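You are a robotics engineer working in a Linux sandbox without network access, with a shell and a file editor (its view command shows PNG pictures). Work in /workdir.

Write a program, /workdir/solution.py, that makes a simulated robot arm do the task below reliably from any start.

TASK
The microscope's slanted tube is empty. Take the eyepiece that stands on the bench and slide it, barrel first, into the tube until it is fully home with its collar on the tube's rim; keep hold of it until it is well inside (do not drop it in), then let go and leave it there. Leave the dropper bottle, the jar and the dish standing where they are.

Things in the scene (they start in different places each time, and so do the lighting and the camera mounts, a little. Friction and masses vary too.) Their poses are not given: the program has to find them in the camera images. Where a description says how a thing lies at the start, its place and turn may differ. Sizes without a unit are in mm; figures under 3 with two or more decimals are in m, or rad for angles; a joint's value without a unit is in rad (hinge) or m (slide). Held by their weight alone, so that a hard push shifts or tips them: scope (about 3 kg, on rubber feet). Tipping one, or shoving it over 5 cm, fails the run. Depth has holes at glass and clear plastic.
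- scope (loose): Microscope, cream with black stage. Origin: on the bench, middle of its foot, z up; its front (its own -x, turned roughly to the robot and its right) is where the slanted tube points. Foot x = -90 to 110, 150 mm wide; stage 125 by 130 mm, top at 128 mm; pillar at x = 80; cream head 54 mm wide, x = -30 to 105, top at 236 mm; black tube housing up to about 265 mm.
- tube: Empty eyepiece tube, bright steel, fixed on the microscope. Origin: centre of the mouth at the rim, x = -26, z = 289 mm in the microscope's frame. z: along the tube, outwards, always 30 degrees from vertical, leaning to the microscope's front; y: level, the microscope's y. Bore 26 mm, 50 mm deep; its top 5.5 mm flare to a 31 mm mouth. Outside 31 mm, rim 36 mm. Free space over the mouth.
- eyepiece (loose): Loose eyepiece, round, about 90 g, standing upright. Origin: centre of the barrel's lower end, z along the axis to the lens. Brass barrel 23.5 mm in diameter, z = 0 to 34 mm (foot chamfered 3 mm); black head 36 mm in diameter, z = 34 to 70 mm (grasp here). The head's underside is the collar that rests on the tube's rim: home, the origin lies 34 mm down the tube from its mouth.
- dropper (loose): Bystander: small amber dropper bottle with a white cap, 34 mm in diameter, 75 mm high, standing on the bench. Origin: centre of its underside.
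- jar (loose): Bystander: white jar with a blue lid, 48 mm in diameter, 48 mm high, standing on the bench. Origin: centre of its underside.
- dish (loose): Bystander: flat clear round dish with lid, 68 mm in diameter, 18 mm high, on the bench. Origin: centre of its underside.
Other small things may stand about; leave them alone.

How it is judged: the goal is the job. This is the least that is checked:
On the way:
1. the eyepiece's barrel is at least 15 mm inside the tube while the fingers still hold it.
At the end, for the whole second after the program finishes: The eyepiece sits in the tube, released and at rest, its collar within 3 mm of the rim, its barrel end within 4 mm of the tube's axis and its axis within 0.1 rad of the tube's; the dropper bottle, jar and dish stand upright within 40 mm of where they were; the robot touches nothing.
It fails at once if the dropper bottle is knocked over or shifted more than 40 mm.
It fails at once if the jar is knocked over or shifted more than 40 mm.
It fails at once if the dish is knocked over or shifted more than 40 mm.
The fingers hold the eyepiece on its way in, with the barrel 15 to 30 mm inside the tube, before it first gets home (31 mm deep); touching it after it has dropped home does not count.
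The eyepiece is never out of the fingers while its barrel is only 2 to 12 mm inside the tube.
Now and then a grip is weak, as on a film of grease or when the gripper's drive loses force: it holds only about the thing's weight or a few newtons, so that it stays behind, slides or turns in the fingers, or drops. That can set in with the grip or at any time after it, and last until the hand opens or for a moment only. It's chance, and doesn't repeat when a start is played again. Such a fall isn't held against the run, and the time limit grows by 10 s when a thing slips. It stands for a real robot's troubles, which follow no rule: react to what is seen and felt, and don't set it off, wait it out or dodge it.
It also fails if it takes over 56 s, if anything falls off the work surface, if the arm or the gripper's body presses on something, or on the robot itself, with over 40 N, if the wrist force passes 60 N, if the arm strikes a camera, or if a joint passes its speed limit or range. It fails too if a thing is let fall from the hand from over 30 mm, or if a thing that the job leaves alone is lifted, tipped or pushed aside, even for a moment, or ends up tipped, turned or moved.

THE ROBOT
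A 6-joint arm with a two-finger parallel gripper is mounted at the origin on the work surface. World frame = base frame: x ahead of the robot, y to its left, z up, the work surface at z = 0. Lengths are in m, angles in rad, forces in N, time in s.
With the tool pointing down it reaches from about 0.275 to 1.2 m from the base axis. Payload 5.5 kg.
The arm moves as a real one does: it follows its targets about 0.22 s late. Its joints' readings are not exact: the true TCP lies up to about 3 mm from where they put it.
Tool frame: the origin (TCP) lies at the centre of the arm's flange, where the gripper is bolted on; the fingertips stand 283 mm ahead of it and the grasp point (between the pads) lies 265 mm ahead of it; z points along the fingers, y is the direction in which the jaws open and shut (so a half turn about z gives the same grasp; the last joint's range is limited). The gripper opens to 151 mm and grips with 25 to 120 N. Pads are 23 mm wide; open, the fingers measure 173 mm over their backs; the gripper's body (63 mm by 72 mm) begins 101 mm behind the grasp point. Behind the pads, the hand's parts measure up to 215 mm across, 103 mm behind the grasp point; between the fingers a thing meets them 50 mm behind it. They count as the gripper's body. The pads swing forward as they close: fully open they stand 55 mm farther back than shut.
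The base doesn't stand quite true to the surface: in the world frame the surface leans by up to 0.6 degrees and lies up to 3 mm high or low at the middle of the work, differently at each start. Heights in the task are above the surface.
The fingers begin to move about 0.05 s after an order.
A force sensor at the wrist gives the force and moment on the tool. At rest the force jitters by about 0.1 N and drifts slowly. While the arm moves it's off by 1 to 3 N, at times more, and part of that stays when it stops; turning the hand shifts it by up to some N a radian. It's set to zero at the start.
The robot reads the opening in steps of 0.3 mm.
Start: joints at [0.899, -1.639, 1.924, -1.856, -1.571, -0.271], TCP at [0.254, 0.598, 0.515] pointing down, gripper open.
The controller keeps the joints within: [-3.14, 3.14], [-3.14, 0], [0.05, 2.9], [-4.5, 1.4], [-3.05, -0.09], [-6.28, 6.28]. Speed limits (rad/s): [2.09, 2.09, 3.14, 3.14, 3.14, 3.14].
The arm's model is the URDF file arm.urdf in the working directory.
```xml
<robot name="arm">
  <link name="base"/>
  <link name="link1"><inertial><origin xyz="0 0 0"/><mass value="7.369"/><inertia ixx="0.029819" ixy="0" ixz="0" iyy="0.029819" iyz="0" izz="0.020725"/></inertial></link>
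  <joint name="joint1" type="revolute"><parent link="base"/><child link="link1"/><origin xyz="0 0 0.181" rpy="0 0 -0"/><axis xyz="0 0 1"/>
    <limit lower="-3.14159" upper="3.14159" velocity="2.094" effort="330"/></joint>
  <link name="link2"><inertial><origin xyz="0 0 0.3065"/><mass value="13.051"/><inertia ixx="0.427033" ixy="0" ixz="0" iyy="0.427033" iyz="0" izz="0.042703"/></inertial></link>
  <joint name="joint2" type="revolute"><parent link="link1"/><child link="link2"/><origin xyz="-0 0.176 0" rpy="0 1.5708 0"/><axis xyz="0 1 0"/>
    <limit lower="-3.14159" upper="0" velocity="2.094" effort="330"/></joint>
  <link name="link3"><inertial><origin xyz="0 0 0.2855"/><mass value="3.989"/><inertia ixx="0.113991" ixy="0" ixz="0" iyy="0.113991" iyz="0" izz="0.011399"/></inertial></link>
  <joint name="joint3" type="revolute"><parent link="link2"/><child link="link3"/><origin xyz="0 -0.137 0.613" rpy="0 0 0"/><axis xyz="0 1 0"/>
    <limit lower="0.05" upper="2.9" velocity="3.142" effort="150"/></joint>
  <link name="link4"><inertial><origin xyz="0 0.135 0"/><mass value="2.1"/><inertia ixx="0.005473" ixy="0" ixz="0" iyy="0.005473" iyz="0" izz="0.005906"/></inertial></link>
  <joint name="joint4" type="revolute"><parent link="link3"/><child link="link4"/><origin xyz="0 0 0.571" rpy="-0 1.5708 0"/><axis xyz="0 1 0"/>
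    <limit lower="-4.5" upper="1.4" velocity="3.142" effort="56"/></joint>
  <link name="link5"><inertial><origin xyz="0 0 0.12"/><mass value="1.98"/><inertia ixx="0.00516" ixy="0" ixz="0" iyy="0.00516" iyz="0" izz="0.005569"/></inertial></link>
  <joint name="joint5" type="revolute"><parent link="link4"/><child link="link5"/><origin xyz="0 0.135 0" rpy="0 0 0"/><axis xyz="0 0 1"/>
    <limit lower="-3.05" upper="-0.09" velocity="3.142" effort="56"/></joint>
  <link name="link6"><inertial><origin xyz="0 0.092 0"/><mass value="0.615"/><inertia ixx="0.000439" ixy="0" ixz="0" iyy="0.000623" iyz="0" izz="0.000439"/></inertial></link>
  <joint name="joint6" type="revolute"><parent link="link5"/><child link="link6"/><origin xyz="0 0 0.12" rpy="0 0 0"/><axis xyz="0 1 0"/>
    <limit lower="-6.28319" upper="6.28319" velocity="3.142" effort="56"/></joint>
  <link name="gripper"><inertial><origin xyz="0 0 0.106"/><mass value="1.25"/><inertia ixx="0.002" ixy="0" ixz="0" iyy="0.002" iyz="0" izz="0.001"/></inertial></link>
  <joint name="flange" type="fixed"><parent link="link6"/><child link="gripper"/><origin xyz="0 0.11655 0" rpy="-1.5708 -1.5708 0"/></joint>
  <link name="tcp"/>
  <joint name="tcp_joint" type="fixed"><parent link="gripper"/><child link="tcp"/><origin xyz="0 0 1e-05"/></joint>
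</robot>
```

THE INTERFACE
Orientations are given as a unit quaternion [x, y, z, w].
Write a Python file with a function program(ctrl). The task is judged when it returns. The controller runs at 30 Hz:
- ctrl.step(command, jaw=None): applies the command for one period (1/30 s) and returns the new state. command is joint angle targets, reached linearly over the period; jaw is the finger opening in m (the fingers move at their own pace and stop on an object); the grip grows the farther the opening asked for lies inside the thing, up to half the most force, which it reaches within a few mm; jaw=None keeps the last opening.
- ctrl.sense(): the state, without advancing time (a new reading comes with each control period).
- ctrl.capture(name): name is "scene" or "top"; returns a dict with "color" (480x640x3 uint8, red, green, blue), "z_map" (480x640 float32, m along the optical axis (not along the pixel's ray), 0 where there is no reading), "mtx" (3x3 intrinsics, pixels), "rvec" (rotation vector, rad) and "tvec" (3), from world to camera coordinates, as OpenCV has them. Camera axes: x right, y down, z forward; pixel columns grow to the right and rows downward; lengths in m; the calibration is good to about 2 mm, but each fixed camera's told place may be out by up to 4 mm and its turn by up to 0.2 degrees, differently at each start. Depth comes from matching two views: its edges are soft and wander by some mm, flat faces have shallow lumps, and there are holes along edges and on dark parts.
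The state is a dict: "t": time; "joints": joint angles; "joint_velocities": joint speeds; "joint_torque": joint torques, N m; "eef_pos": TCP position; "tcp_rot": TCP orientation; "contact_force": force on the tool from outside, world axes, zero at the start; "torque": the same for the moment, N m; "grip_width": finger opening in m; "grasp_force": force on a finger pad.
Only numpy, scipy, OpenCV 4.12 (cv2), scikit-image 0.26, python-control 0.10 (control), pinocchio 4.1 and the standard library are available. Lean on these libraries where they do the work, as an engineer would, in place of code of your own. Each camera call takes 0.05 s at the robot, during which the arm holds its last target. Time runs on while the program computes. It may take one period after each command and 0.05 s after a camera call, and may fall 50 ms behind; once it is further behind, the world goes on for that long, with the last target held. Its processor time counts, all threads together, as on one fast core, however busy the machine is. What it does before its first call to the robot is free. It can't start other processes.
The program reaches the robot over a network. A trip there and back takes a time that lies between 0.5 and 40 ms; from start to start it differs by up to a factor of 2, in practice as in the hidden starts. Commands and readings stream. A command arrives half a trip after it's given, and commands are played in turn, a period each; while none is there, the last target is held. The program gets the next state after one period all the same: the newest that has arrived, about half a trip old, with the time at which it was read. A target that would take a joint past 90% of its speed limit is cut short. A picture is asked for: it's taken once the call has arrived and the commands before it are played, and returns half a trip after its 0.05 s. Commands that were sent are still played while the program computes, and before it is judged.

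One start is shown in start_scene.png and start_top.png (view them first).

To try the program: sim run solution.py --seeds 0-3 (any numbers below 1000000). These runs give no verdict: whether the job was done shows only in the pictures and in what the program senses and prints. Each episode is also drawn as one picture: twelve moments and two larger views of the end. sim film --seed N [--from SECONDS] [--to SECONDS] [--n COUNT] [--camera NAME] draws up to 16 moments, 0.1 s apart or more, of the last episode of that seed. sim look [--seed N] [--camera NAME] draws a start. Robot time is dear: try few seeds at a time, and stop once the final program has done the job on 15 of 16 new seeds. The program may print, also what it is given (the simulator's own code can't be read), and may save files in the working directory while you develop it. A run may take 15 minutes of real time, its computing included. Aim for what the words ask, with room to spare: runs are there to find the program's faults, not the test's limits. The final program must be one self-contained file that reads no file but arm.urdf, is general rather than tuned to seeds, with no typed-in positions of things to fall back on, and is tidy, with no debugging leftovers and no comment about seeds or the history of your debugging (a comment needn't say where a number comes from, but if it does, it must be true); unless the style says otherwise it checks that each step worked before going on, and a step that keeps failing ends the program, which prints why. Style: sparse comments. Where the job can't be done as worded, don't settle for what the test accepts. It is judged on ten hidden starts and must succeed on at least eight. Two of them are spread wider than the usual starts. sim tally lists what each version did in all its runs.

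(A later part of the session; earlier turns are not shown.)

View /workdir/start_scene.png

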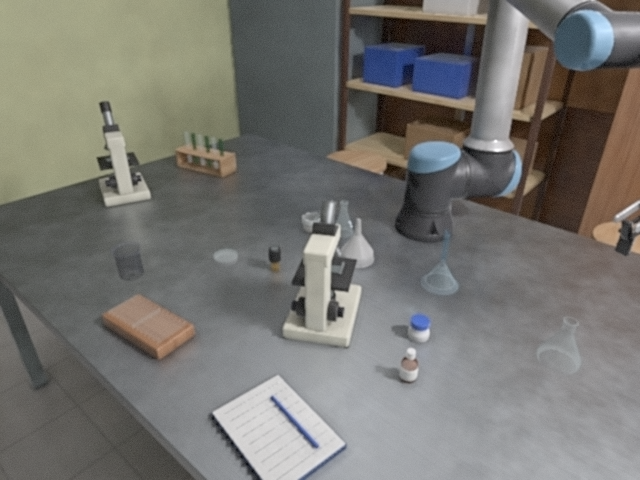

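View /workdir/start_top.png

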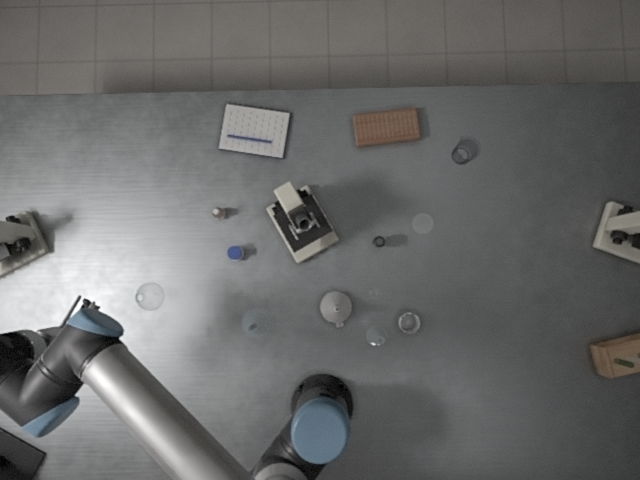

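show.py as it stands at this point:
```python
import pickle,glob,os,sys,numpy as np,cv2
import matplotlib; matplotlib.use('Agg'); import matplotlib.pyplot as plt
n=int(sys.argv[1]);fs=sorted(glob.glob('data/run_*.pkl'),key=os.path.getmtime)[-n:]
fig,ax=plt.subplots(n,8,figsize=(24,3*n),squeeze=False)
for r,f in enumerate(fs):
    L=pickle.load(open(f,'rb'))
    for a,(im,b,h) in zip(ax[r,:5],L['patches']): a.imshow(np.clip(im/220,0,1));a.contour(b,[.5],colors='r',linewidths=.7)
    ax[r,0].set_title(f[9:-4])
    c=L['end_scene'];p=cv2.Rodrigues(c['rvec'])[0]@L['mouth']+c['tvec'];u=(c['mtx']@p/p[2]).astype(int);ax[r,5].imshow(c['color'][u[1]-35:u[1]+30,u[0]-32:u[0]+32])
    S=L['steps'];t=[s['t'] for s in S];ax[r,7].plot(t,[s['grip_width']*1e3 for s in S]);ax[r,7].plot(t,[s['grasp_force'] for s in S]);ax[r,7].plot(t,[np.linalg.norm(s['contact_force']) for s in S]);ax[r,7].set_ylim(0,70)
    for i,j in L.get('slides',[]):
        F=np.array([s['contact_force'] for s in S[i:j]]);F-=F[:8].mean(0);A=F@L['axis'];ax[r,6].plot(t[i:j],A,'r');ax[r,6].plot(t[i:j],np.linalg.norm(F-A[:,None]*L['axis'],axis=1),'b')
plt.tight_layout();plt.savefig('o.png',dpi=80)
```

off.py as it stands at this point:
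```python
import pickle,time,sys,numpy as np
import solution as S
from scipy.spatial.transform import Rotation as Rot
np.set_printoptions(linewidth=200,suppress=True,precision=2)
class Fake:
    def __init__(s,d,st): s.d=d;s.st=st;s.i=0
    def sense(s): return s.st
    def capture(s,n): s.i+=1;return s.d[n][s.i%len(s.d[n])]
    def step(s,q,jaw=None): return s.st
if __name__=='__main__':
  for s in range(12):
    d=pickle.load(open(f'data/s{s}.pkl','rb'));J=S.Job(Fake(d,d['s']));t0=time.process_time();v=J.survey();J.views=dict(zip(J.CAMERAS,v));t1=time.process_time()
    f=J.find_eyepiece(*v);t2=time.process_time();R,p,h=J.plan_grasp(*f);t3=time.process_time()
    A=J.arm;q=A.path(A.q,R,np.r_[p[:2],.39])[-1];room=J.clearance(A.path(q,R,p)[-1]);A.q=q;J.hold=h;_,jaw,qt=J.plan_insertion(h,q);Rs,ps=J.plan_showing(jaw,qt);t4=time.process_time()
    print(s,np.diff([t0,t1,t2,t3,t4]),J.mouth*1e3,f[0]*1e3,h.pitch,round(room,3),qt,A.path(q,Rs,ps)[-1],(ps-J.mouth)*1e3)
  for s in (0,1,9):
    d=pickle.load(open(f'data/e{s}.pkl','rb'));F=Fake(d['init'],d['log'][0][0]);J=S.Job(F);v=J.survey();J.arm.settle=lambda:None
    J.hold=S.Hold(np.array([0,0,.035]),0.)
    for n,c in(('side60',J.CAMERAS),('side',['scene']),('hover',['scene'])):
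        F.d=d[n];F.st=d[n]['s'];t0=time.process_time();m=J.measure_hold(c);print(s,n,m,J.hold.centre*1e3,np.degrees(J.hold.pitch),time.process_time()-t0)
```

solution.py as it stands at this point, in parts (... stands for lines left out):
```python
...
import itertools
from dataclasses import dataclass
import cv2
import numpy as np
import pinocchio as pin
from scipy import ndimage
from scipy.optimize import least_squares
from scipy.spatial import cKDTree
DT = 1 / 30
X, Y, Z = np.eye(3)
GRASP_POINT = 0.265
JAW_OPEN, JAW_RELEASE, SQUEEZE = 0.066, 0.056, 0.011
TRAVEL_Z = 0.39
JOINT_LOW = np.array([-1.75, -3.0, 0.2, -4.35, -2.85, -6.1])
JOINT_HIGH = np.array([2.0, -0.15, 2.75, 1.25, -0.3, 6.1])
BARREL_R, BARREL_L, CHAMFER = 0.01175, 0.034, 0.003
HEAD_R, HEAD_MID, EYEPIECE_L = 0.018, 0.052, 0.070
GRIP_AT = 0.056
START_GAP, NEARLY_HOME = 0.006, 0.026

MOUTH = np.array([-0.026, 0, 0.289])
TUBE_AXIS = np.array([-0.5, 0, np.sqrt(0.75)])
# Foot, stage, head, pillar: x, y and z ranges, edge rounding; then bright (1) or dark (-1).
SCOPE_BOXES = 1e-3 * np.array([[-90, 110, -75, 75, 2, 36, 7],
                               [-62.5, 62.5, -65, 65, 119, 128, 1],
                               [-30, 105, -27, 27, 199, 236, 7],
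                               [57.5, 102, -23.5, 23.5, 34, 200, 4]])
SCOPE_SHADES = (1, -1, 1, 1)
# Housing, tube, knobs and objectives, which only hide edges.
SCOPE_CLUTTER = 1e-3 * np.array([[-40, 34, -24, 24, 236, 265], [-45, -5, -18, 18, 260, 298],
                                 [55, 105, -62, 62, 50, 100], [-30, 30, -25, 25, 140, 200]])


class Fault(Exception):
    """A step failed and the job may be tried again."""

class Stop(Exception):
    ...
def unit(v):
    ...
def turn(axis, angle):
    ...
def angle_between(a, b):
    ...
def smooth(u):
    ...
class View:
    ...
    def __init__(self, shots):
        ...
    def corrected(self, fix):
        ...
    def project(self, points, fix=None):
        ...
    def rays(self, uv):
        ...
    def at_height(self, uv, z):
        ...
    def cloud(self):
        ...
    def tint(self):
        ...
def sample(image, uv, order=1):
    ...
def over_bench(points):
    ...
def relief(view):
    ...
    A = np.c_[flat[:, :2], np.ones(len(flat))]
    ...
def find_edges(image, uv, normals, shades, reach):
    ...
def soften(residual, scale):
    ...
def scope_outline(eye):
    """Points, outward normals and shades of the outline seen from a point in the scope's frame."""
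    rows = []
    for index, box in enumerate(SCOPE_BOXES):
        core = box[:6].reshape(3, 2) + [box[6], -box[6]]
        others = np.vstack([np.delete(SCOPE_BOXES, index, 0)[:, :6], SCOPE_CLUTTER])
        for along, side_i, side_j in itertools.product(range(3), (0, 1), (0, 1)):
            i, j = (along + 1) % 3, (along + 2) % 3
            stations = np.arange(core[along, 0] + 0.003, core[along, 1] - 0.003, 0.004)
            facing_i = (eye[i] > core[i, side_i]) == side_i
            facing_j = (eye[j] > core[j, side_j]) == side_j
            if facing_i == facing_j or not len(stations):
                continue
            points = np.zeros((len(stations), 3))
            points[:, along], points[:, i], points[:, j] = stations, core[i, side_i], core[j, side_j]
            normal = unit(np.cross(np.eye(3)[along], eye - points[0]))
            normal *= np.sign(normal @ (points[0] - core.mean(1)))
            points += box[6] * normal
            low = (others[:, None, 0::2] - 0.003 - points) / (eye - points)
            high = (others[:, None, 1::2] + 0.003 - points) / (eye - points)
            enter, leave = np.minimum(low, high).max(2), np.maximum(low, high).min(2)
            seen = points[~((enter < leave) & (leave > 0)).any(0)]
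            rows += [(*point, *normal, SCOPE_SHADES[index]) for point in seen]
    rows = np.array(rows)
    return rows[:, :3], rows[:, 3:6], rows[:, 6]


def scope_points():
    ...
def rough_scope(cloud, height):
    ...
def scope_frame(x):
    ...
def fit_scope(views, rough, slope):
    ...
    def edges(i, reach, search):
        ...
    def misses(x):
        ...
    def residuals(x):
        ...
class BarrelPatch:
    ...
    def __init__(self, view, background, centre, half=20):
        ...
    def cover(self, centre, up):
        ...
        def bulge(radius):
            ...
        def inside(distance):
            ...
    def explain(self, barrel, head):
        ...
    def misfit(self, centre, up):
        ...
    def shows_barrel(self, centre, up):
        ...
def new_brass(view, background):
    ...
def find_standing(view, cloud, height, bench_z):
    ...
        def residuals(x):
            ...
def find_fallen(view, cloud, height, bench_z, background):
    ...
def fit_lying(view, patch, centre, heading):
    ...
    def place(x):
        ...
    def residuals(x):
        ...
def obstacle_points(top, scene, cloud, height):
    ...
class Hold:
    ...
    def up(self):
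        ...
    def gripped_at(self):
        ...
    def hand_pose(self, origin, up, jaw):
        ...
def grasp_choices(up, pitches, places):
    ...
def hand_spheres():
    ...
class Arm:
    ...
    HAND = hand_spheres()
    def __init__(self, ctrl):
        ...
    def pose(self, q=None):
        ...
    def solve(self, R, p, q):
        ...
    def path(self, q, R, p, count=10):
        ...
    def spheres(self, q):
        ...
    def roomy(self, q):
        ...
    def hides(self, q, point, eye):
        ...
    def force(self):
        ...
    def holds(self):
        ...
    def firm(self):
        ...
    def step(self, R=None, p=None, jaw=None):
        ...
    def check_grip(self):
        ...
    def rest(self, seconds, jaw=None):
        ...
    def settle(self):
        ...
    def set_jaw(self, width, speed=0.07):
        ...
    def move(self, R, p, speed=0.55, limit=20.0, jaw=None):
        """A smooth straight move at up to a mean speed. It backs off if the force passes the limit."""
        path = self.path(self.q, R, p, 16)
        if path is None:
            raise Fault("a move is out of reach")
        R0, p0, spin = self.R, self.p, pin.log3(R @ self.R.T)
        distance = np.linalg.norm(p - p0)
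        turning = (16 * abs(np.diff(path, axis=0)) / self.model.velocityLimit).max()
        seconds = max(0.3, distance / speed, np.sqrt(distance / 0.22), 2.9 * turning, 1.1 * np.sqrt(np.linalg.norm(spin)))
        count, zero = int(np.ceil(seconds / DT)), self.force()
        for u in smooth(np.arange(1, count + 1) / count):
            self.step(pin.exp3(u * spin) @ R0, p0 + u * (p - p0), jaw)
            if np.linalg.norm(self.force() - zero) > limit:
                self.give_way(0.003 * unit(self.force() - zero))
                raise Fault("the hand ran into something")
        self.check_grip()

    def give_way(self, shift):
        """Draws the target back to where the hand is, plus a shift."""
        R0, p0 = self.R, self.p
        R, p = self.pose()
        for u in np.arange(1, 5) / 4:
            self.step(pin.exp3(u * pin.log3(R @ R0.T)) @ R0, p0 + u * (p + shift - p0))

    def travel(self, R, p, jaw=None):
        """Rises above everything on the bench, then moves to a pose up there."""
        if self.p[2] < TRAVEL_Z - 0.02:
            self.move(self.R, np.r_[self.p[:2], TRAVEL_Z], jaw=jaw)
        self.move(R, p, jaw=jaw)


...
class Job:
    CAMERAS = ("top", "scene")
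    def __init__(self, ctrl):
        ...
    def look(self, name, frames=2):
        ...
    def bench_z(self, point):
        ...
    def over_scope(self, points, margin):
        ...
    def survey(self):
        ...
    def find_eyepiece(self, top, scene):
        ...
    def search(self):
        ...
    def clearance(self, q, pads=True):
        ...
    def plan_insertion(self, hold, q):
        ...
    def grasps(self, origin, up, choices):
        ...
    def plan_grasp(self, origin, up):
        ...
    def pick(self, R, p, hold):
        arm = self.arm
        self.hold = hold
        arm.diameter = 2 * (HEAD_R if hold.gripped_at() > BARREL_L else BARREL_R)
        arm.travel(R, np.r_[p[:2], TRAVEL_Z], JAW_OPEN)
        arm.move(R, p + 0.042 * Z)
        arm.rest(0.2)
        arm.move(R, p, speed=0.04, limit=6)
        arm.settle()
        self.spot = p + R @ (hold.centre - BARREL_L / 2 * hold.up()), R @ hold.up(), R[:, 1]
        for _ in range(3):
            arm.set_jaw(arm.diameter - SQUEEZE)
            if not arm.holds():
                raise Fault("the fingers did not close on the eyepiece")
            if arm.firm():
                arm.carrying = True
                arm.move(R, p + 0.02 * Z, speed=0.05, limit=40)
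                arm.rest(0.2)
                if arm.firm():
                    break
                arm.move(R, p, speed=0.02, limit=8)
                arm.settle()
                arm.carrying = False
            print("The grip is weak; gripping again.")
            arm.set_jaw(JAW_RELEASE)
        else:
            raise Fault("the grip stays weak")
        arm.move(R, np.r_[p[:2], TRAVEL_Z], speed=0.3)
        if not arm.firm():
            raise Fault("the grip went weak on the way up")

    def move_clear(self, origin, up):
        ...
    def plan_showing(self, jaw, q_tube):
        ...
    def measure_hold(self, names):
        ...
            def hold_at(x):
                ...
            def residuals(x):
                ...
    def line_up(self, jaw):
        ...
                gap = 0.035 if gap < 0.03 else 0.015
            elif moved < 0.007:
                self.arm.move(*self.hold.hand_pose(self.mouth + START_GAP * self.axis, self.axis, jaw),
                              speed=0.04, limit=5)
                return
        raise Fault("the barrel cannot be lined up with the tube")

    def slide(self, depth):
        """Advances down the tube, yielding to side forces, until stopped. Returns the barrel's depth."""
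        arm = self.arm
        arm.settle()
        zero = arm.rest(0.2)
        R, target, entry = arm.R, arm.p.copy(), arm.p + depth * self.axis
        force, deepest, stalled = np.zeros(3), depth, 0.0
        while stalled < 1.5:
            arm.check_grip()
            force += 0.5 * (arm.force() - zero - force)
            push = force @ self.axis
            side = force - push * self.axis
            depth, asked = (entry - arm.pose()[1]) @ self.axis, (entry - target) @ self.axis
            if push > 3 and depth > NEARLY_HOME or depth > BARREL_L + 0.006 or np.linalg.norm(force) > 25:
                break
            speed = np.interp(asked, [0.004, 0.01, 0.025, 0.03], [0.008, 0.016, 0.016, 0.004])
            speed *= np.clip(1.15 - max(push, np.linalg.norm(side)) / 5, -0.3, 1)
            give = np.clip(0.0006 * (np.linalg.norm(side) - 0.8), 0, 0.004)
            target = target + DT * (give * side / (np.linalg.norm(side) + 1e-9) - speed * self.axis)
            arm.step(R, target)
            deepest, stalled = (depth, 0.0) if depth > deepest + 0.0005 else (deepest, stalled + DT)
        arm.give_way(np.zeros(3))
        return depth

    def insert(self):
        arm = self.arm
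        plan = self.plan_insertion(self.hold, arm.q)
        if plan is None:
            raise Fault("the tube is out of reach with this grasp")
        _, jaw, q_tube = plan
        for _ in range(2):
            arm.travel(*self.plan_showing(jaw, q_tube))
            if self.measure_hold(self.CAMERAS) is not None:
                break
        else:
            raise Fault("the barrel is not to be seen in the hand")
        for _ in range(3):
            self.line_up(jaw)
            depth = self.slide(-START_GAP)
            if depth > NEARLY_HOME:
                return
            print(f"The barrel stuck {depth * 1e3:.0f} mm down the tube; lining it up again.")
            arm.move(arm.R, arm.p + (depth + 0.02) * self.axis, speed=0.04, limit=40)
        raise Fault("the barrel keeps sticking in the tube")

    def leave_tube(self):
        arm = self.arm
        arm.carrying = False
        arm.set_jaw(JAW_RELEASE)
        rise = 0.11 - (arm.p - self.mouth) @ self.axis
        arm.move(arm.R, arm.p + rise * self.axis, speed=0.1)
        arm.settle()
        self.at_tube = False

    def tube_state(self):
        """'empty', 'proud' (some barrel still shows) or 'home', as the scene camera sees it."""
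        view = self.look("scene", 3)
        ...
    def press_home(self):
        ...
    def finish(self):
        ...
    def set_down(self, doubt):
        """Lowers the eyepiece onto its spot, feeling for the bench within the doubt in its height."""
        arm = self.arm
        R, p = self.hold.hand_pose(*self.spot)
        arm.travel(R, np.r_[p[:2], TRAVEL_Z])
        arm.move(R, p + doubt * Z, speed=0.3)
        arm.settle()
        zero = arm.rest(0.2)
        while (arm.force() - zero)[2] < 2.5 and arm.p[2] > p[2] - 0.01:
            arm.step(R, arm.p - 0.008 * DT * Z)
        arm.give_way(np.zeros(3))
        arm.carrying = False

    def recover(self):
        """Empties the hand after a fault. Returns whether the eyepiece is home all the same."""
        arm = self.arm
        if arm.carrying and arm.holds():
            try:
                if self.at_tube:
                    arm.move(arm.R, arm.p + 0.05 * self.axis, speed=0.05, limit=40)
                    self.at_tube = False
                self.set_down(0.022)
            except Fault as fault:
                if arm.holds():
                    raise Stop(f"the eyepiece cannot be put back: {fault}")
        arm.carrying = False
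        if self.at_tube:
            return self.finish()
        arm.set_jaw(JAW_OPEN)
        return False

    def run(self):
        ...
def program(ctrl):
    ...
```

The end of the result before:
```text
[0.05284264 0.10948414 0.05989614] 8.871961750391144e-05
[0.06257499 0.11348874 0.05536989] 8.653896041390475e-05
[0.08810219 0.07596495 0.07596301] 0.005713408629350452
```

```bash
cd /workdir; python - <<'E'
t=open('solution.py').read()
def rep(a,b):
    global t
    assert t.count(a)==1,(t.count(a),a)
    t=t.replace(a,b)
def between(a,b,new):
    global t
    i=t.index(a);j=t.index(b,i);t=t[:i]+new+t[j:]
between("            if np.linalg.norm(self.force() - zero) > limit:","    def travel",'''            force = self.force()
            if np.linalg.norm(force - zero) > limit and np.linalg.norm(force) > np.linalg.norm(zero):
                self.brake()
                raise Fault("the hand ran into something")
        self.check_grip()

    def brake(self):
        """Stops short of the lag: draws the target back past the hand, then holds where the hand was."""
        R0, p0 = self.R, self.p
        R, p = self.pose()
        lead = np.linalg.norm(p0 - p)
        behind = p + (p - p0) * min(0.7, 0.003 / (lead + 1e-9))
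        for u in np.linspace(0, 1, int(lead / 0.015) + 2)[1:]:
            self.step(pin.exp3(u * pin.log3(R @ R0.T)) @ R0, p0 + u * (behind - p0))
        self.step()
        for _ in range(5):
            self.step(R, p)

''')
t=t.replace(", limit=40)",")")
between("    def slide","    def leave_tube",'''    def slide(self, depth):
        """Advances down the tube, yielding to side forces, until stopped. Returns the barrel's depth."""
        arm = self.arm
        arm.settle()
        zero = arm.rest(0.2)
        R, entry = arm.R, arm.p + depth * self.axis
        asked = deepest = unresisted = depth
        side, shift, stalled = np.zeros(3), np.zeros(3), 0.0
        while stalled < 1.5 and depth < BARREL_L + 0.006:
            arm.check_grip()
            force, depth = arm.force() - zero, (entry - arm.pose()[1]) @ self.axis
            push = force @ self.axis
            side += 0.5 * (force - push * self.axis - side)
            sideways = np.linalg.norm(side) + 1e-9
            if push < 1.2:
                unresisted = depth
            # Going far against a steady push means that the eyepiece is sliding in the fingers.
            if push > 3 and depth > NEARLY_HOME or depth - unresisted > 0.012 or np.linalg.norm(force) > 30:
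                break
            speed = np.interp(asked, [0.004, 0.008, 0.026, 0.03], [0.008, 0.012, 0.012, 0.005])
            speed *= np.clip(1.2 - max(push, sideways) / 5, -0.3, 1)
            asked = min(asked + speed * DT, depth + max(0.0007 * (6 - push), -0.001))
            shift += DT * np.clip(0.0006 * (sideways - 0.8), 0, 0.004) * side / sideways
            arm.step(R, entry + shift - asked * self.axis)
            deepest, stalled = (depth, 0.0) if depth > deepest + 0.0005 else (deepest, stalled + DT)
        arm.brake()
        self.mouth = self.mouth + shift
        return depth

    def insert(self):
        arm = self.arm
        plan = self.plan_insertion(self.hold, arm.q)
        if plan is None:
            raise Fault("the tube is out of reach with this grasp")
        _, jaw, q_tube = plan
        for _ in range(2):
            arm.travel(*self.plan_showing(jaw, q_tube))
            if self.measure_hold(self.CAMERAS) is not None:
                break
        else:
            raise Fault("the barrel is not to be seen in the hand")
        for _ in range(3):
            self.line_up(jaw)
            depth = self.slide(-START_GAP)
            # If it has slid forward in the fingers, it gets home early.
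            if depth > NEARLY_HOME or self.tube_state() == "home":
                return
            print(f"The barrel stuck {depth * 1e3:.0f} mm down the tube; lining it up again.")
            arm.move(arm.R, arm.p + (depth + 0.02) * self.axis, speed=0.04)
        raise Fault("the barrel keeps sticking in the tube")

''')
rep("""            arm.step(R, arm.p - 0.008 * DT * Z)
        arm.give_way(np.zeros(3))
""","""            arm.step(R, arm.p - 0.01 * DT * Z)
        arm.brake()
""")
rep("self.set_down(0.022)","self.set_down(0.032)")
open('solution.py','w').write(t)
E
cat > inj_off.py <<'E'
_lu=Job.line_up
def _l(s,jaw):
    _lu(s,jaw);s.arm.move(s.arm.R,s.arm.p+s.arm.R@np.array(OFF)*1e-3)
Job.line_up=_l
E
(cat solution.py dev_tail.py inj_early.py; echo NE=75) > dev.py; sim run dev.py --seeds 10; (cat solution.py dev_tail.py inj_off.py; echo "OFF=[0,5,0]") > dev.py; sim run dev.py --seeds 11; (cat solution.py dev_tail.py inj_off.py; echo "OFF=[4.5,-1,0]") > dev.py; sim run dev.py --seeds 9; python show.py 3
```

View /workdir/o.png

```text
seed 10: ran (20.87 s, 0.36 s of it while the program computed)
  peaks (forces smoothed over 0.04 s; joint_speed as a share of its limit): {'wrist_N': 27.29, 'joint_speed': 0.55}
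  printed:
      0.4 mouth [ 549.28 -130.33  287.51] yaw 0.43
      0.4 eyepiece (array([544.03, 367.47,   2.34]), array([ 0.  , -0.01,  1.  ]))
      8.3 picked [-0.  0. 39.] pitch 0.0 at 56.0 w 33.1 F 61
     10.7 2 cams 4.3 [-1.17 -2.15 42.46] pitch -0.7 at 59.5 w 33.1 F 61  [0.37 0.02] [0.43 0.01]
     12.8 1 cams 8.1 [-9.21 -2.15 40.8 ] pitch -0.5 at 57.9 w 33.1 F 61  [0.42 0.01]
     13.7 1 cams 0.1 [-9.11 -2.15 40.79] pitch -0.5 at 57.9 w 33.1 F 61  [0.43 0.01]
     17.3 slide depth 12.6 max axial 29.6 lat before home 1.9 side shift (tool) [ 0.89 -0.52  0.01]
     17.5 home
     19.4 home
    The eyepiece is home in the tube.
seed 10 drawn, picture: /workdir/pics/film_31_10.png
1 run
seed 11: ran (25.77 s, 0.76 s of it while the program computed)
  peaks (forces smoothed over 0.04 s; joint_speed as a share of its limit): {'wrist_N': 8.74, 'joint_speed': 0.56}
  printed:
      0.5 mouth [454.19 -16.92 286.79] yaw 0.32
      0.5 eyepiece (array([532.78, 375.66,  -3.03]), array([-0.,  0.,  1.]))
      8.7 picked [-15.19  -0.    35.92] pitch -22.9 at 56.0 w 32.9 F 61
     13.0 2 cams 7.9 [-8.91 -3.18 39.29] pitch -22.6 at 56.7 w 32.9 F 61  [0.37 0.01] [0.44 0.01]
     15.4 1 cams 3.7 [-7.6  -3.18 35.82] pitch -21.4 at 53.1 w 32.9 F 61  [0.41 0.02]
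     22.2 slide depth 32.3 max axial 10.4 lat before home 6.1 side shift (tool) [-0.13 -2.76 -0.05]
     24.3 home
    The eyepiece is home in the tube.
seed 11 drawn, picture: /workdir/pics/film_32_11.png
1 run
seed 9: ran (24.25 s, 0.4 s of it while the program computed)
  peaks (forces smoothed over 0.04 s; joint_speed as a share of its limit): {'wrist_N': 7.45, 'joint_speed': 0.61}
  printed:
      0.4 mouth [533.73 -75.67 286.57] yaw 0.92
      0.4 eyepiece (array([ 625.46, -292.73,   -1.98]), array([0.01, 0.  , 1.  ]))
      9.8 picked [ 0. -0. 39.] pitch 0.0 at 56.0 w 33.4 F 61
     11.9 2 cams 2.2 [-1.99  0.88 38.57] pitch 0.2 at 55.6 w 33.4 F 61  [0.38 0.01] [0.46 0.01]
     14.0 1 cams 3.5 [ 0.54  0.88 36.07] pitch 0.0 at 53.1 w 33.4 F 61  [0.44 0.01]
     20.7 slide depth 30.1 max axial 9.1 lat before home 4.6 side shift (tool) [-3.09  2.82  0.  ]
     22.8 home
    The eyepiece is home in the tube.
seed 9 drawn, picture: /workdir/pics/film_33_9.png
1 run
```

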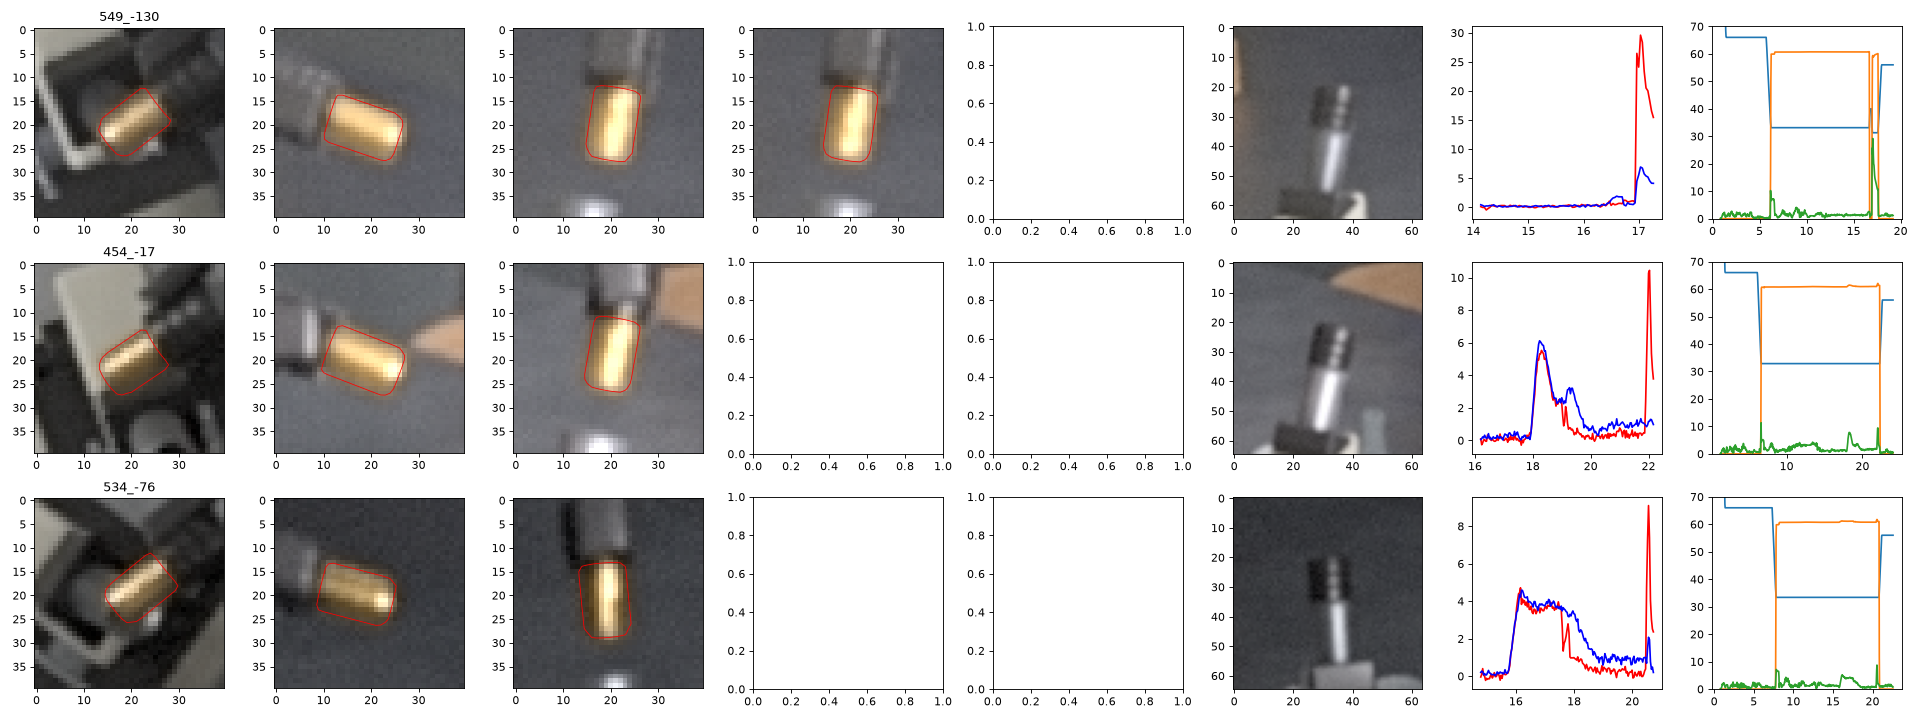

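```bash
cd /workdir; cat > v16.py <<'E'
from off import *
land={0:32.8,1:30.7,2:32.5,3:31.4,4:32.5,6:31.8,8:31.,10:32.9,11:32.3,9:30.1}
for s in range(12):
    d=pickle.load(open(f'data/s{s}.pkl','rb'));J=S.Job(Fake(d,d['s']));vs=J.survey();R,o=J.scope_R,J.scope_origin;out=[]
    for v in vs:
        P=np.array([[.033,y,.236] for y in np.arange(-.016,.017,.004)])@R.T+o;uv=v.project(P);dx=v.project(P-1e-3*R[:,0])-uv;ty=S.unit(v.project(P+1e-3*R[:,1])-uv);n=S.unit(dx-(dx*ty).sum(1)[:,None]*ty)
        e,w=S.find_edges(v.gray,uv,n,np.ones(len(uv)),3);out.append(33-np.median(((e-uv)*n).sum(1)/(dx*n).sum(1)))
    print(s,'yaw %.2f'%np.arctan2(R[1,0],R[0,0]),np.array(out),land.get(s),J.mouth*1e3)
E
python v16.py
```

```text
0 yaw 0.31 [33.05 30.46] 32.8 [553.58 -39.87 289.32]
1 yaw 1.06 [32.25 28.39] 30.7 [698.65 -78.93 285.43]
2 yaw 0.37 [33.54 30.42] 32.5 [604.08  49.45 287.73]
3 yaw 0.77 [32.6  26.72] 31.4 [448.11 -13.   285.56]
4 yaw 0.36 [32.89 30.48] 32.5 [563.27  -0.76 289.18]
5 yaw 0.53 [32.76 29.64] None [604.37 -50.21 287.51]
6 yaw 0.60 [32.96 28.56] 31.8 [575.5   57.71 287.21]
7 yaw 0.48 [32.8  30.19] None [599.16  33.61 289.36]
8 yaw 0.93 [32.38 28.49] 31.0 [565.21  60.82 287.27]
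9 yaw 0.92 [32.6  31.05] 30.1 [533.85 -75.42 286.54]
10 yaw 0.42 [33.05 29.97] 32.9 [ 549.29 -130.28  287.61]
11 yaw 0.32 [33.02 29.2 ] 32.3 [454.22 -16.97 286.82]
```

```bash
cd /workdir; python - <<'E'
t=open('solution.py').read()
def rep(a,b):
    global t
    assert t.count(a)==1,(t.count(a),a)
    t=t.replace(a,b)
rep("SCOPE_SHADES = (1, -1, 1, 1)\n","SCOPE_SHADES = (1, -1, 1, 1)\nHOUSING_BACK = 0.0332\n")
rep("""    rows = []
    for index, box in""","""    rows = [(HOUSING_BACK, y, SCOPE_BOXES[2, 5], *unit(np.cross(eye - SCOPE_BOXES[2, 5] * Z - HOUSING_BACK * X, Y)), 1)
            for y in np.linspace(-0.018, 0.018, 37)]
    for index, box in""")
open('solution.py','w').write(t)
E
cat > v17.py <<'E'
from off import *
from scipy.optimize import least_squares as LS
land={0:32.8,1:30.7,2:32.5,3:31.4,4:32.5,6:31.8,8:31.,10:32.9,11:32.3,9:30.1}
D=[]
for s in range(12):
    d=pickle.load(open(f'data/s{s}.pkl','rb'));vs=[S.View(d[n]) for n in('top','scene')];c,h,sl=S.relief(vs[0]);D.append((vs,S.rough_scope(c,h),sl))
last={}
def spy(f,x,**k):
    r=LS(f,x,**k);last['r']=r;return r
S.least_squares=spy
def run(i):
    vs,ro,sl=D[i];(R,o),fx=S.fit_scope(vs,ro,sl);r=last['r'];m=R@S.MOUTH+o;return r,[v.project(m,f) for v,f in zip(vs,fx)]
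HB=S.HOUSING_BACK;base=[run(i) for i in range(12)]
print('cost',sum(b[0].cost for b in base)/12)
import matplotlib; matplotlib.use('Agg'); import matplotlib.pyplot as plt
fig,ax=plt.subplots(4,6,figsize=(24,20));ax=ax.ravel()
for i in range(12):
    vs=D[i][0];x=base[i][0].x;R,o=S.scope_frame(x);print(i,x[6:13]*1e3,x[13:20]*1e3)
    for j,v in enumerate(vs):
        P,N,sh=S.scope_outline((v.eye-o)@R);f=x[6+7*j:];uv=v.project(P@R.T+o,f);n=S.unit(v.project((P+1e-3*N)@R.T+o,f)-uv);e,w=S.find_edges(v.gray,uv,n,sh,1.5)
        m=((uv-e)*n).sum(1)+f[6]*sh;k=w>.1;a=ax[12*j+i];a.scatter(*uv[k].T,c=m[k],vmin=-.8,vmax=.8,cmap='coolwarm',s=40);a.invert_yaxis();a.axis('equal');a.set_facecolor('k')
plt.tight_layout();plt.savefig('o.png',dpi=70)
E
python v17.py; python v16.py
```

View /workdir/o.png

```text
cost 26.119126716625633
0 [-1.51 -0.22  2.23 -0.12  2.02 -0.22 92.82] [  1.59   0.2   -4.88   0.62  -1.63   0.62 329.07]
1 [ 1.51 -2.7   2.96 -1.87 -0.26 -0.96 76.6 ] [ -1.68   2.82   0.28   0.11   0.46  -0.56 438.93]
2 [ -2.71   0.54   0.34   0.93   1.24   0.15 170.68] [  2.66  -0.67   1.52  -1.31   0.67   0.86 277.08]
3 [  0.3    0.97   3.45   0.36   0.68   0.45 154.12] [ -0.34  -1.    -0.43  -0.62   0.77  -0.16 494.51]
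4 [-0.36 -0.84  4.13 -0.32  1.03  0.38 72.23] [  0.38   0.82  -5.75   1.13  -1.25  -0.59 302.74]
5 [  1.32  -0.29   4.73   0.75  -0.43   0.97 141.02] [ -1.45   0.21  -4.21   0.76  -0.39  -1.46 348.89]
6 [ 1.03 -0.46  3.78 -0.62  0.08  0.02 45.03] [ -1.04   0.44  -1.82  -0.28  -0.34  -0.48 489.9 ]
7 [-1.82  0.27  2.23  0.73  1.97 -0.16 89.85] [  1.84  -0.35  -2.57  -0.87  -1.5    0.81 284.21]
8 [  0.86   0.8    1.51  -0.42   0.27  -0.44 122.43] [ -0.88  -0.82   0.17  -0.37   1.11   0.51 334.38]
9 [-2.49 -0.73  3.26  0.18  3.04  0.41 98.04] [  2.59   0.77   2.51  -1.46  -0.67   0.04 163.27]
10 [  0.52   1.61   2.02   1.02   0.24  -0.06 141.95] [ -0.51  -1.68  -2.46  -0.24   0.65   0.54 271.81]
11 [  1.11  -0.56   3.79   0.02  -0.07  -0.07 124.72] [ -1.15   0.58  -0.83  -0.41   1.53  -0.5  291.6 ]
0 yaw 0.31 [32.95 31.5 ] 32.8 [553.71 -39.32 289.79]
1 yaw 1.05 [32.88 31.02] 30.7 [698.83 -79.24 285.85]
2 yaw 0.37 [33.01 31.79] 32.5 [604.53  50.16 288.63]
3 yaw 0.77 [32.93 30.04] 31.4 [448.8  -12.23 286.55]
4 yaw 0.36 [33.03 31.56] 32.5 [563.23  -0.28 289.52]
5 yaw 0.53 [32.84 31.46] None [604.56 -49.17 288.19]
6 yaw 0.60 [33.08 30.89] 31.8 [575.53  58.15 287.95]
7 yaw 0.48 [32.96 31.76] None [598.64  33.67 289.76]
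8 yaw 0.93 [32.87 31.18] 31.0 [565.91  60.69 287.93]
9 yaw 0.92 [32.87 32.13] 30.1 [533.99 -75.29 286.77]
10 yaw 0.42 [32.87 31.46] 32.9 [ 550.08 -129.09  288.26]
11 yaw 0.32 [32.91 31.09] 32.3 [454.72 -16.1  287.55]
```

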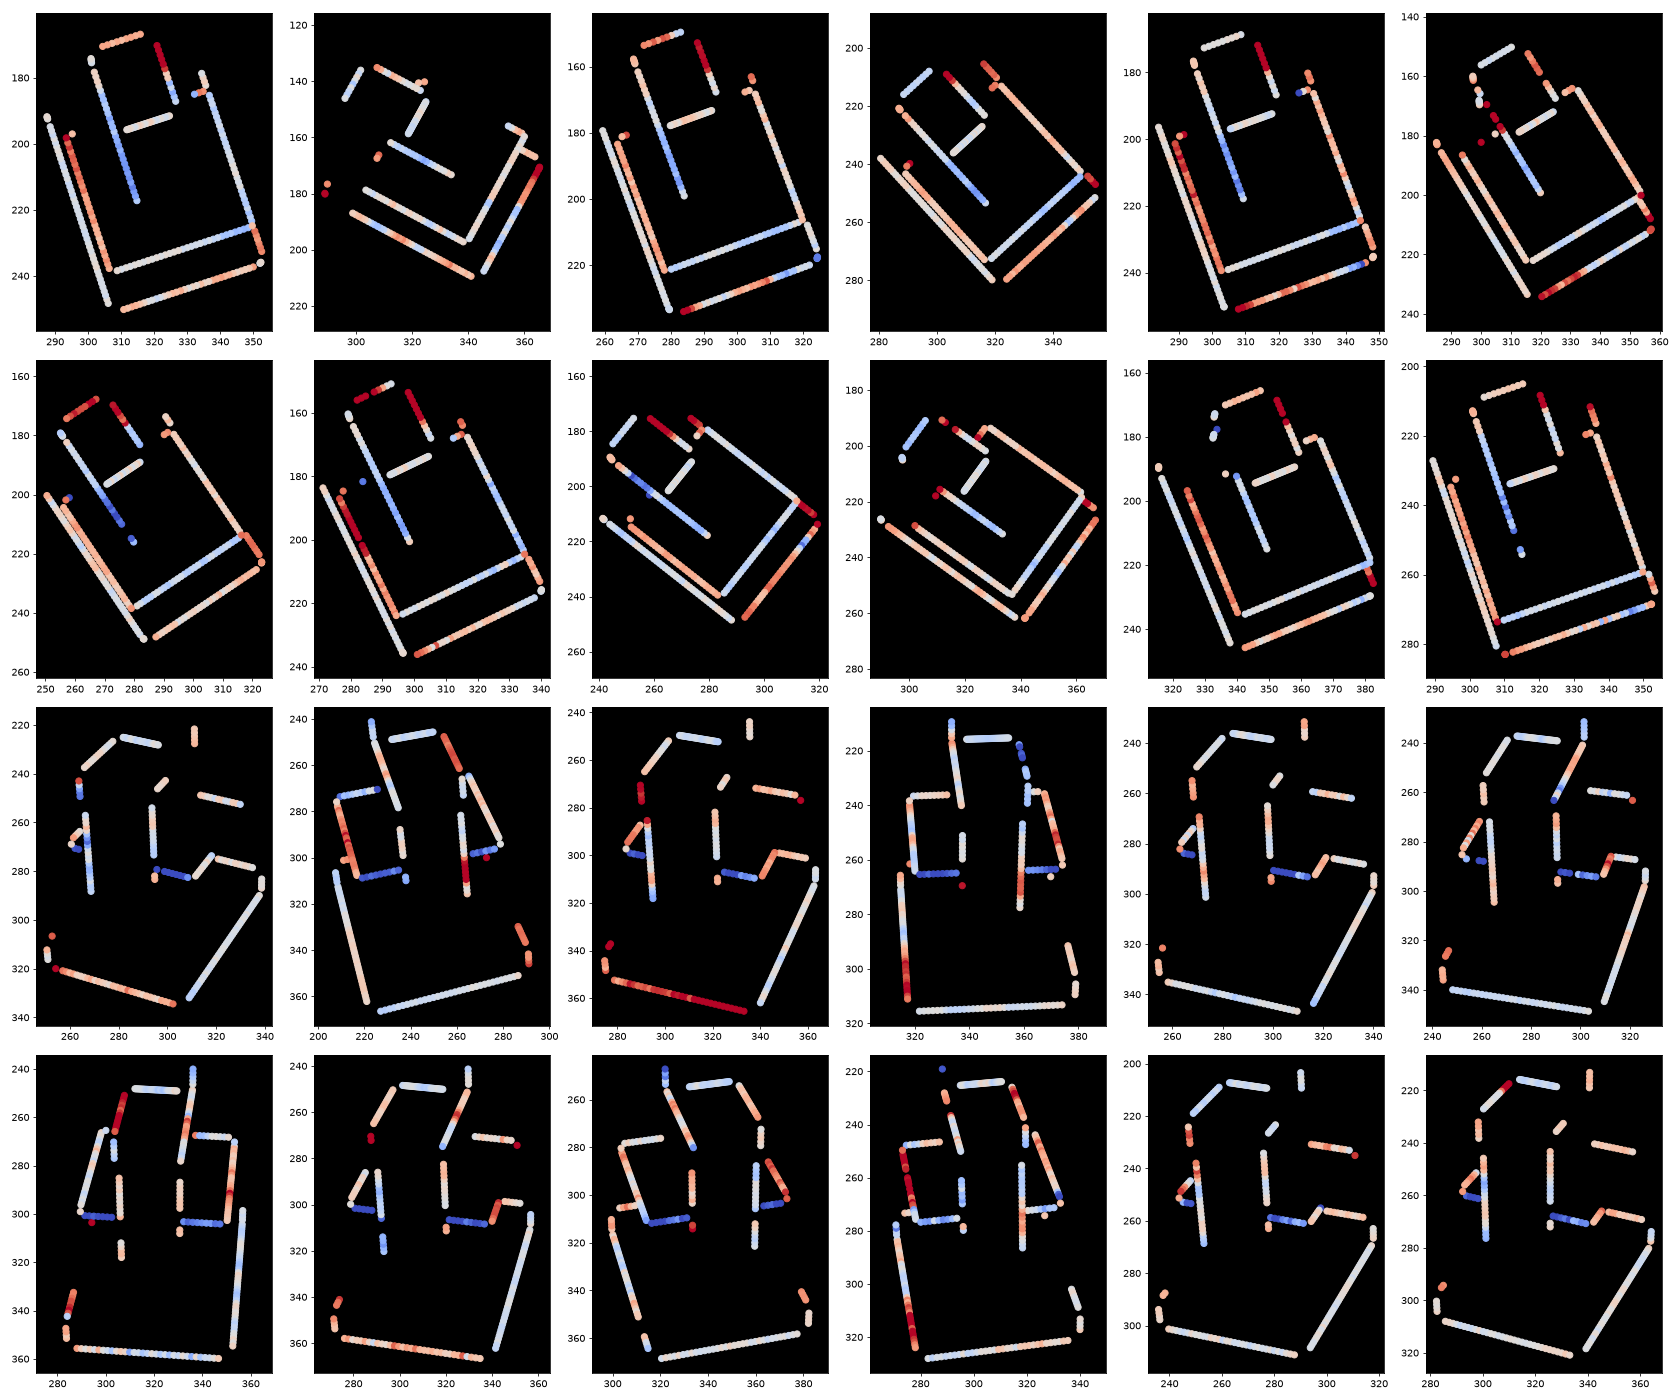

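```bash
cd /workdir; cat > v18.py <<'E'
from off import *
from scipy.optimize import least_squares as LS
from scipy import ndimage
from multiprocessing import Pool
D=[]
for s in range(12):
    d=pickle.load(open(f'data/s{s}.pkl','rb'));vs=[S.View(d[n]) for n in('top','scene')];c,h,sl=S.relief(vs[0]);D.append((vs,S.rough_scope(c,h),sl))
last={}
def spy(f,x,**k):
    r=LS(f,x,**k);last['r']=r;return r
S.least_squares=spy
G=[1.]
def find_edges(image, uv, normals, shades, reach):
    offsets = np.arange(-reach, reach + 0.01, 0.25)
    line = uv[:, None] + offsets[:, None] * normals[:, None]
    half = 0.75 * normals[:, None];g=G[0]
    inner,outer=S.sample(image, line - half), S.sample(image, line + half)
    step = (inner**g-outer**g)/(g*((inner+outer).mean(1,keepdims=True)/2)**(g-1)) * shades[:, None]
    step = ndimage.gaussian_filter1d(step, 1.5, axis=1, mode="nearest")
    peak = step.argmax(1)
    k, rows = peak.clip(1, len(offsets) - 2), np.arange(len(uv))
    a, b, c = step[rows, k - 1], step[rows, k], step[rows, k + 1]
    shift = offsets[k] + 0.125 * (a - c) / np.minimum(a - 2 * b + c, -1e-6)
    found = peak == k
    return uv + (found * shift)[:, None] * normals, found * np.clip(b / 25 - 0.15, 0, 1)
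S.find_edges=find_edges
def run(a):
    i,g,B,hb=a;G[0]=g;S.SCOPE_BOXES=B;S.HOUSING_BACK=hb
    vs,ro,sl=D[i];(R,o),fx=S.fit_scope(vs,ro,sl);r=last['r'];m=R@S.MOUTH+o
    return np.r_[r.cost/len(r.fun)*500,r.x[[12,19,8,15]]*[1,1,1e3,1e3],np.ravel([v.project(m,f) for v,f in zip(vs,fx)])]
with Pool(4) as P:
    ev=lambda g,B,hb:np.array(P.map(run,[(i,g,B,hb) for i in range(12)]))
    B0=S.SCOPE_BOXES.copy();r0=ev(1,B0,.0332)
    for g in (1,1.6,2.2): print(g,ev(g,B0,.0332).mean(0)[:5])
    B=B0.copy();hb=.0332;g=2.2;best=ev(g,B,hb)[:,0].mean()
    moves=[[(1,4,1)],[(1,0,1),(1,1,1)],[(0,4,1)],[(0,5,1)],[(0,6,2)],[(2,6,2)],[(2,4,1)],[(3,2,-.5),(3,3,.5)],[(3,0,1)],[(3,1,1)],[(3,6,2)],'hb']
    for it in range(3):
        for mv in moves:
            for sg in(1,-1):
                B2=B.copy();h2=hb
                if mv=='hb':h2+=sg*.0005
                else:
                    for i,j,dv in mv:B2[i,j]+=sg*dv*1e-3
                c=ev(g,B2,h2)[:,0].mean()
                if c<best-.1: best,B,hb=c,B2,h2;break
        print(best,hb);print(B*1e3)
    r=ev(g,B,hb);print(r.mean(0)[:5]);print(r[:,5:]-r0[:,5:])
E
time OMP_NUM_THREADS=1 OPENBLAS_NUM_THREADS=1 python v18.py
```

```text
1 [21.79  0.11  0.34  2.87 -1.54]
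1.6 [20.94 -0.04  0.17  2.79 -1.5 ]
2.2 [21.31 -0.15  0.04  2.62 -1.41]
18.86535556906935 0.0327
[[-90.  110.  -75.   75.    2.   36.    7. ]
 [-62.5  62.5 -65.   65.  118.  128.    1. ]
 [-30.  105.  -27.   27.  200.  236.    7. ]
 [ 57.5 103.  -23.   23.   34.  200.    4. ]]
17.53083860498414 0.0327
[[-90.  110.  -75.   75.    2.   36.    7. ]
 [-63.5  61.5 -65.   65.  117.  128.    1. ]
 [-30.  105.  -27.   27.  200.  236.    7. ]
 [ 57.5 103.  -23.   23.   34.  200.    4. ]]
17.53083860498414 0.0327
[[-90.  110.  -75.   75.    2.   36.    7. ]
 [-63.5  61.5 -65.   65.  117.  128.    1. ]
 [-30.  105.  -27.   27.  200.  236.    7. ]
 [ 57.5 103.  -23.   23.   34.  200.    4. ]]
[17.53 -0.1   0.11  3.03 -0.79]
[[-0.13 -0.24 -0.14  0.41]
 [-0.22 -0.13 -0.11  0.12]
 [-0.07 -0.21 -0.18  0.31]
 [-0.24 -0.1  -0.03  0.18]
 [-0.06 -0.23 -0.08  0.29]
 [-0.13 -0.14 -0.01  0.32]
 [-0.22 -0.26 -0.05  0.24]
 [-0.15 -0.23 -0.06  0.31]
 [-0.24 -0.07  0.05  0.27]
 [-0.24 -0.05  0.07 -0.08]
 [-0.04 -0.29 -0.09  0.32]
 [-0.13 -0.24 -0.09  0.3 ]]

real	1m50.127s
user	6m16.395s
sys	0m2.929s
```

```bash
cd /workdir; sed -i 's/\[-62.5, 62.5, -65, 65, 119, 128, 1\]/[-62.5, 62.5, -65, 65, 117, 128, 1]/; s/HOUSING_BACK = 0.0332/HOUSING_BACK = 0.033/' solution.py
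cat > inj_probe.py <<'E'
_s2=Job.slide
def _probe(s,d):
    a=s.arm;m0=s.mouth.copy();p0=a.p.copy();r=_s2(s,d)
    if r<.026 or not a.firm(): return r
    R=a.R;home=a.p.copy();c=home+.012*s.axis;a.move(R,c,speed=.02);a.settle()
    y=s.views['scene'].eye-s.mouth;y=unit(y-(y@s.axis)*s.axis);x=np.cross(y,s.axis);out=[]
    for u in (y,x):
        w=[]
        for sg in (1,-1):
            z=a.rest(.3)
            while (a.force()-z)@u*-sg<1.5 and np.linalg.norm(a.p-c)<.005: a.step(R,a.p+sg*u*.0025*DT)
            w.append((a.pose()[1]-c)@u);a.move(R,c+sg*u*(abs(w[-1])-.0015))
        c=c+u*np.mean(w);a.move(R,c);out+=[(c-p0)@u*1e3,(w[0]-w[1])*1e3]
    print('   PROBE toward-camera err %.1f (gap %.1f)  lateral err %.1f (gap %.1f)'%tuple(out));a.move(R,c-.0115*s.axis,speed=.01);return r
Job.slide=_probe
E
cat solution.py dev_tail.py inj_probe.py > dev.py; sim run dev.py --seeds 20-25 | grep -v drawn
```

```text
seed 20: ran (31.12 s, 0.33 s of it while the program computed)
  peaks (forces smoothed over 0.04 s; joint_speed as a share of its limit): {'wrist_N': 7.78, 'joint_speed': 0.54}
  printed:
      0.4 mouth [479.16 -52.16 288.93] yaw 0.70
      0.4 eyepiece (array([524.44, 387.72,  -3.07]), array([-0.01,  0.01,  1.  ]))
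      8.2 picked [ 0. -0. 39.] pitch 0.0 at 56.0 w 33.4 F 61
     10.6 2 cams 7.0 [ 5.92  3.14 37.09] pitch 0.0 at 54.1 w 33.1 F 64  [0.38 0.01] [0.44 0.01]
     12.9 1 cams 1.4 [ 4.58  3.14 36.47] pitch 0.3 at 53.5 w 33.1 F 64  [0.43 0.01]
     18.6 slide depth 32.8 max axial 8.3 lat before home 1.8 side shift (tool) [-0.04 -0.17  0.  ]
       PROBE toward-camera err 1.6 (gap 3.1)  lateral err -0.6 (gap 3.2)
     29.7 home
    The eyepiece is home in the tube.
seed 21: ran (31.62 s, 0.34 s of it while the program computed)
  peaks (forces smoothed over 0.04 s; joint_speed as a share of its limit): {'wrist_N': 7.13, 'joint_speed': 0.59}
  printed:
      0.4 mouth [616.6   19.77 289.04] yaw 0.37
      0.4 eyepiece (array([651.89, 285.96,  -0.47]), array([0., 0., 1.]))
      8.4 picked [ 0.  0. 39.] pitch 0.0 at 56.0 w 32.6 F 64
     10.7 2 cams 5.9 [-1.26 -1.54 44.51] pitch -0.5 at 61.5 w 32.6 F 65  [0.34 0.01] [0.45 0.01]
     12.8 1 cams 5.1 [-6.3  -1.54 43.94] pitch -0.4 at 61.0 w 32.6 F 65  [0.46 0.01]
     18.7 slide depth 33.8 max axial 8.6 lat before home 0.6 side shift (tool) [-0.05  0.07 -0.  ]
       PROBE toward-camera err 0.7 (gap 3.0)  lateral err 0.4 (gap 3.5)
     30.2 home
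    The eyepiece is home in the tube.
seed 22: ran (30.92 s, 0.4 s of it while the program computed)
  peaks (forces smoothed over 0.04 s; joint_speed as a share of its limit): {'wrist_N': 8.35, 'joint_speed': 0.58}
  printed:
      0.5 mouth [592.26 -33.19 286.99] yaw 0.83
      0.5 eyepiece (array([507.04, 320.52,  -1.57]), array([ 0., -0.,  1.]))
      8.3 picked [-0. -0. 39.] pitch 0.0 at 56.0 w 33.1 F 61
     10.6 2 cams 4.7 [ 1.38  2.39 42.83] pitch -0.2 at 59.8 w 33.1 F 61  [0.40 0.01] [0.43 0.01]
     12.8 1 cams 5.6 [-2.58  2.39 38.82] pitch -0.1 at 55.8 w 33.1 F 61  [0.42 0.01]
     18.6 slide depth 32.9 max axial 8.6 lat before home 1.1 side shift (tool) [-0.06 -0.01 -0.  ]
       PROBE toward-camera err 1.0 (gap 2.9)  lateral err -1.0 (gap 3.3)
     29.4 home
    The eyepiece is home in the tube.
seed 23: ran (31.17 s, 0.38 s of it while the program computed)
  peaks (forces smoothed over 0.04 s; joint_speed as a share of its limit): {'wrist_N': 8.31, 'joint_speed': 0.6}
  printed:
      0.4 mouth [602.1  -55.84 289.36] yaw 0.38
      0.4 eyepiece (array([589.02, 380.61,  -0.74]), array([-0.01,  0.  ,  1.  ]))
      8.3 picked [-0. -0. 39.] pitch 0.0 at 56.0 w 33.4 F 61
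     10.5 2 cams 4.1 [ 3.19  2.78 39.2 ] pitch -0.5 at 56.2 w 33.4 F 61  [0.39 0.02] [0.43 0.01]
     12.7 1 cams 5.8 [-2.54  2.78 38.19] pitch -0.6 at 55.2 w 33.4 F 61  [0.47 0.01]
     18.3 slide depth 32.6 max axial 10.0 lat before home 0.5 side shift (tool) [-0.01  0.05 -0.  ]
       PROBE toward-camera err 0.7 (gap 3.2)  lateral err 0.0 (gap 3.5)
     29.7 home
    The eyepiece is home in the tube.
seed 24: ran (34.06 s, 0.28 s of it while the program computed)
  peaks (forces smoothed over 0.04 s; joint_speed as a share of its limit): {'wrist_N': 8.32, 'joint_speed': 0.62}
  printed:
      0.5 mouth [556.58  71.66 288.38] yaw 0.71
      0.5 eyepiece (array([ 498.53, -357.12,   -5.5 ]), array([-0.01, -0.01,  1.  ]))
     10.6 picked [ 0.  0. 39.] pitch 0.0 at 56.0 w 33.1 F 62
     13.2 2 cams 5.2 [ 1.09 -3.13 42.92] pitch 0.4 at 59.9 w 33.1 F 62  [0.38 0.01] [0.43 0.01]
     15.3 1 cams 9.3 [ 9.09 -3.13 38.14] pitch 0.3 at 55.2 w 33.1 F 62  [0.41 0.01]
     16.1 1 cams 0.9 [ 8.96 -3.13 37.28] pitch 0.1 at 54.3 w 33.1 F 62  [0.42 0.01]
     21.6 slide depth 31.6 max axial 9.2 lat before home 0.7 side shift (tool) [ 0.04 -0.09 -0.  ]
       PROBE toward-camera err 0.7 (gap 3.0)  lateral err -0.7 (gap 3.3)
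     32.6 home
    The eyepiece is home in the tube.
seed 25: ran (31.55 s, 0.32 s of it while the program computed)
  peaks (forces smoothed over 0.04 s; joint_speed as a share of its limit): {'wrist_N': 9.27, 'joint_speed': 0.59}
  printed:
      0.4 mouth [ 531.14 -146.83  288.45] yaw 0.59
      0.4 eyepiece (array([416.58, 157.29,  -1.08]), array([0.01, 0.  , 1.  ]))
      8.5 picked [-0. -0. 39.] pitch 0.0 at 56.0 w 33.4 F 61
     10.7 2 cams 3.5 [ 3.14  0.67 40.59] pitch -0.5 at 57.6 w 33.4 F 61  [0.33 0.04] [0.41 0.02]
     12.9 1 cams 6.9 [-3.53  0.67 38.61] pitch -0.2 at 55.6 w 33.4 F 61  [0.42 0.01]
     18.8 slide depth 33.6 max axial 8.6 lat before home 0.5 side shift (tool) [0.01 0.03 0.  ]
       PROBE toward-camera err 1.1 (gap 3.1)  lateral err -0.2 (gap 3.3)
     30.1 home
    The eyepiece is home in the tube.
6 run
```

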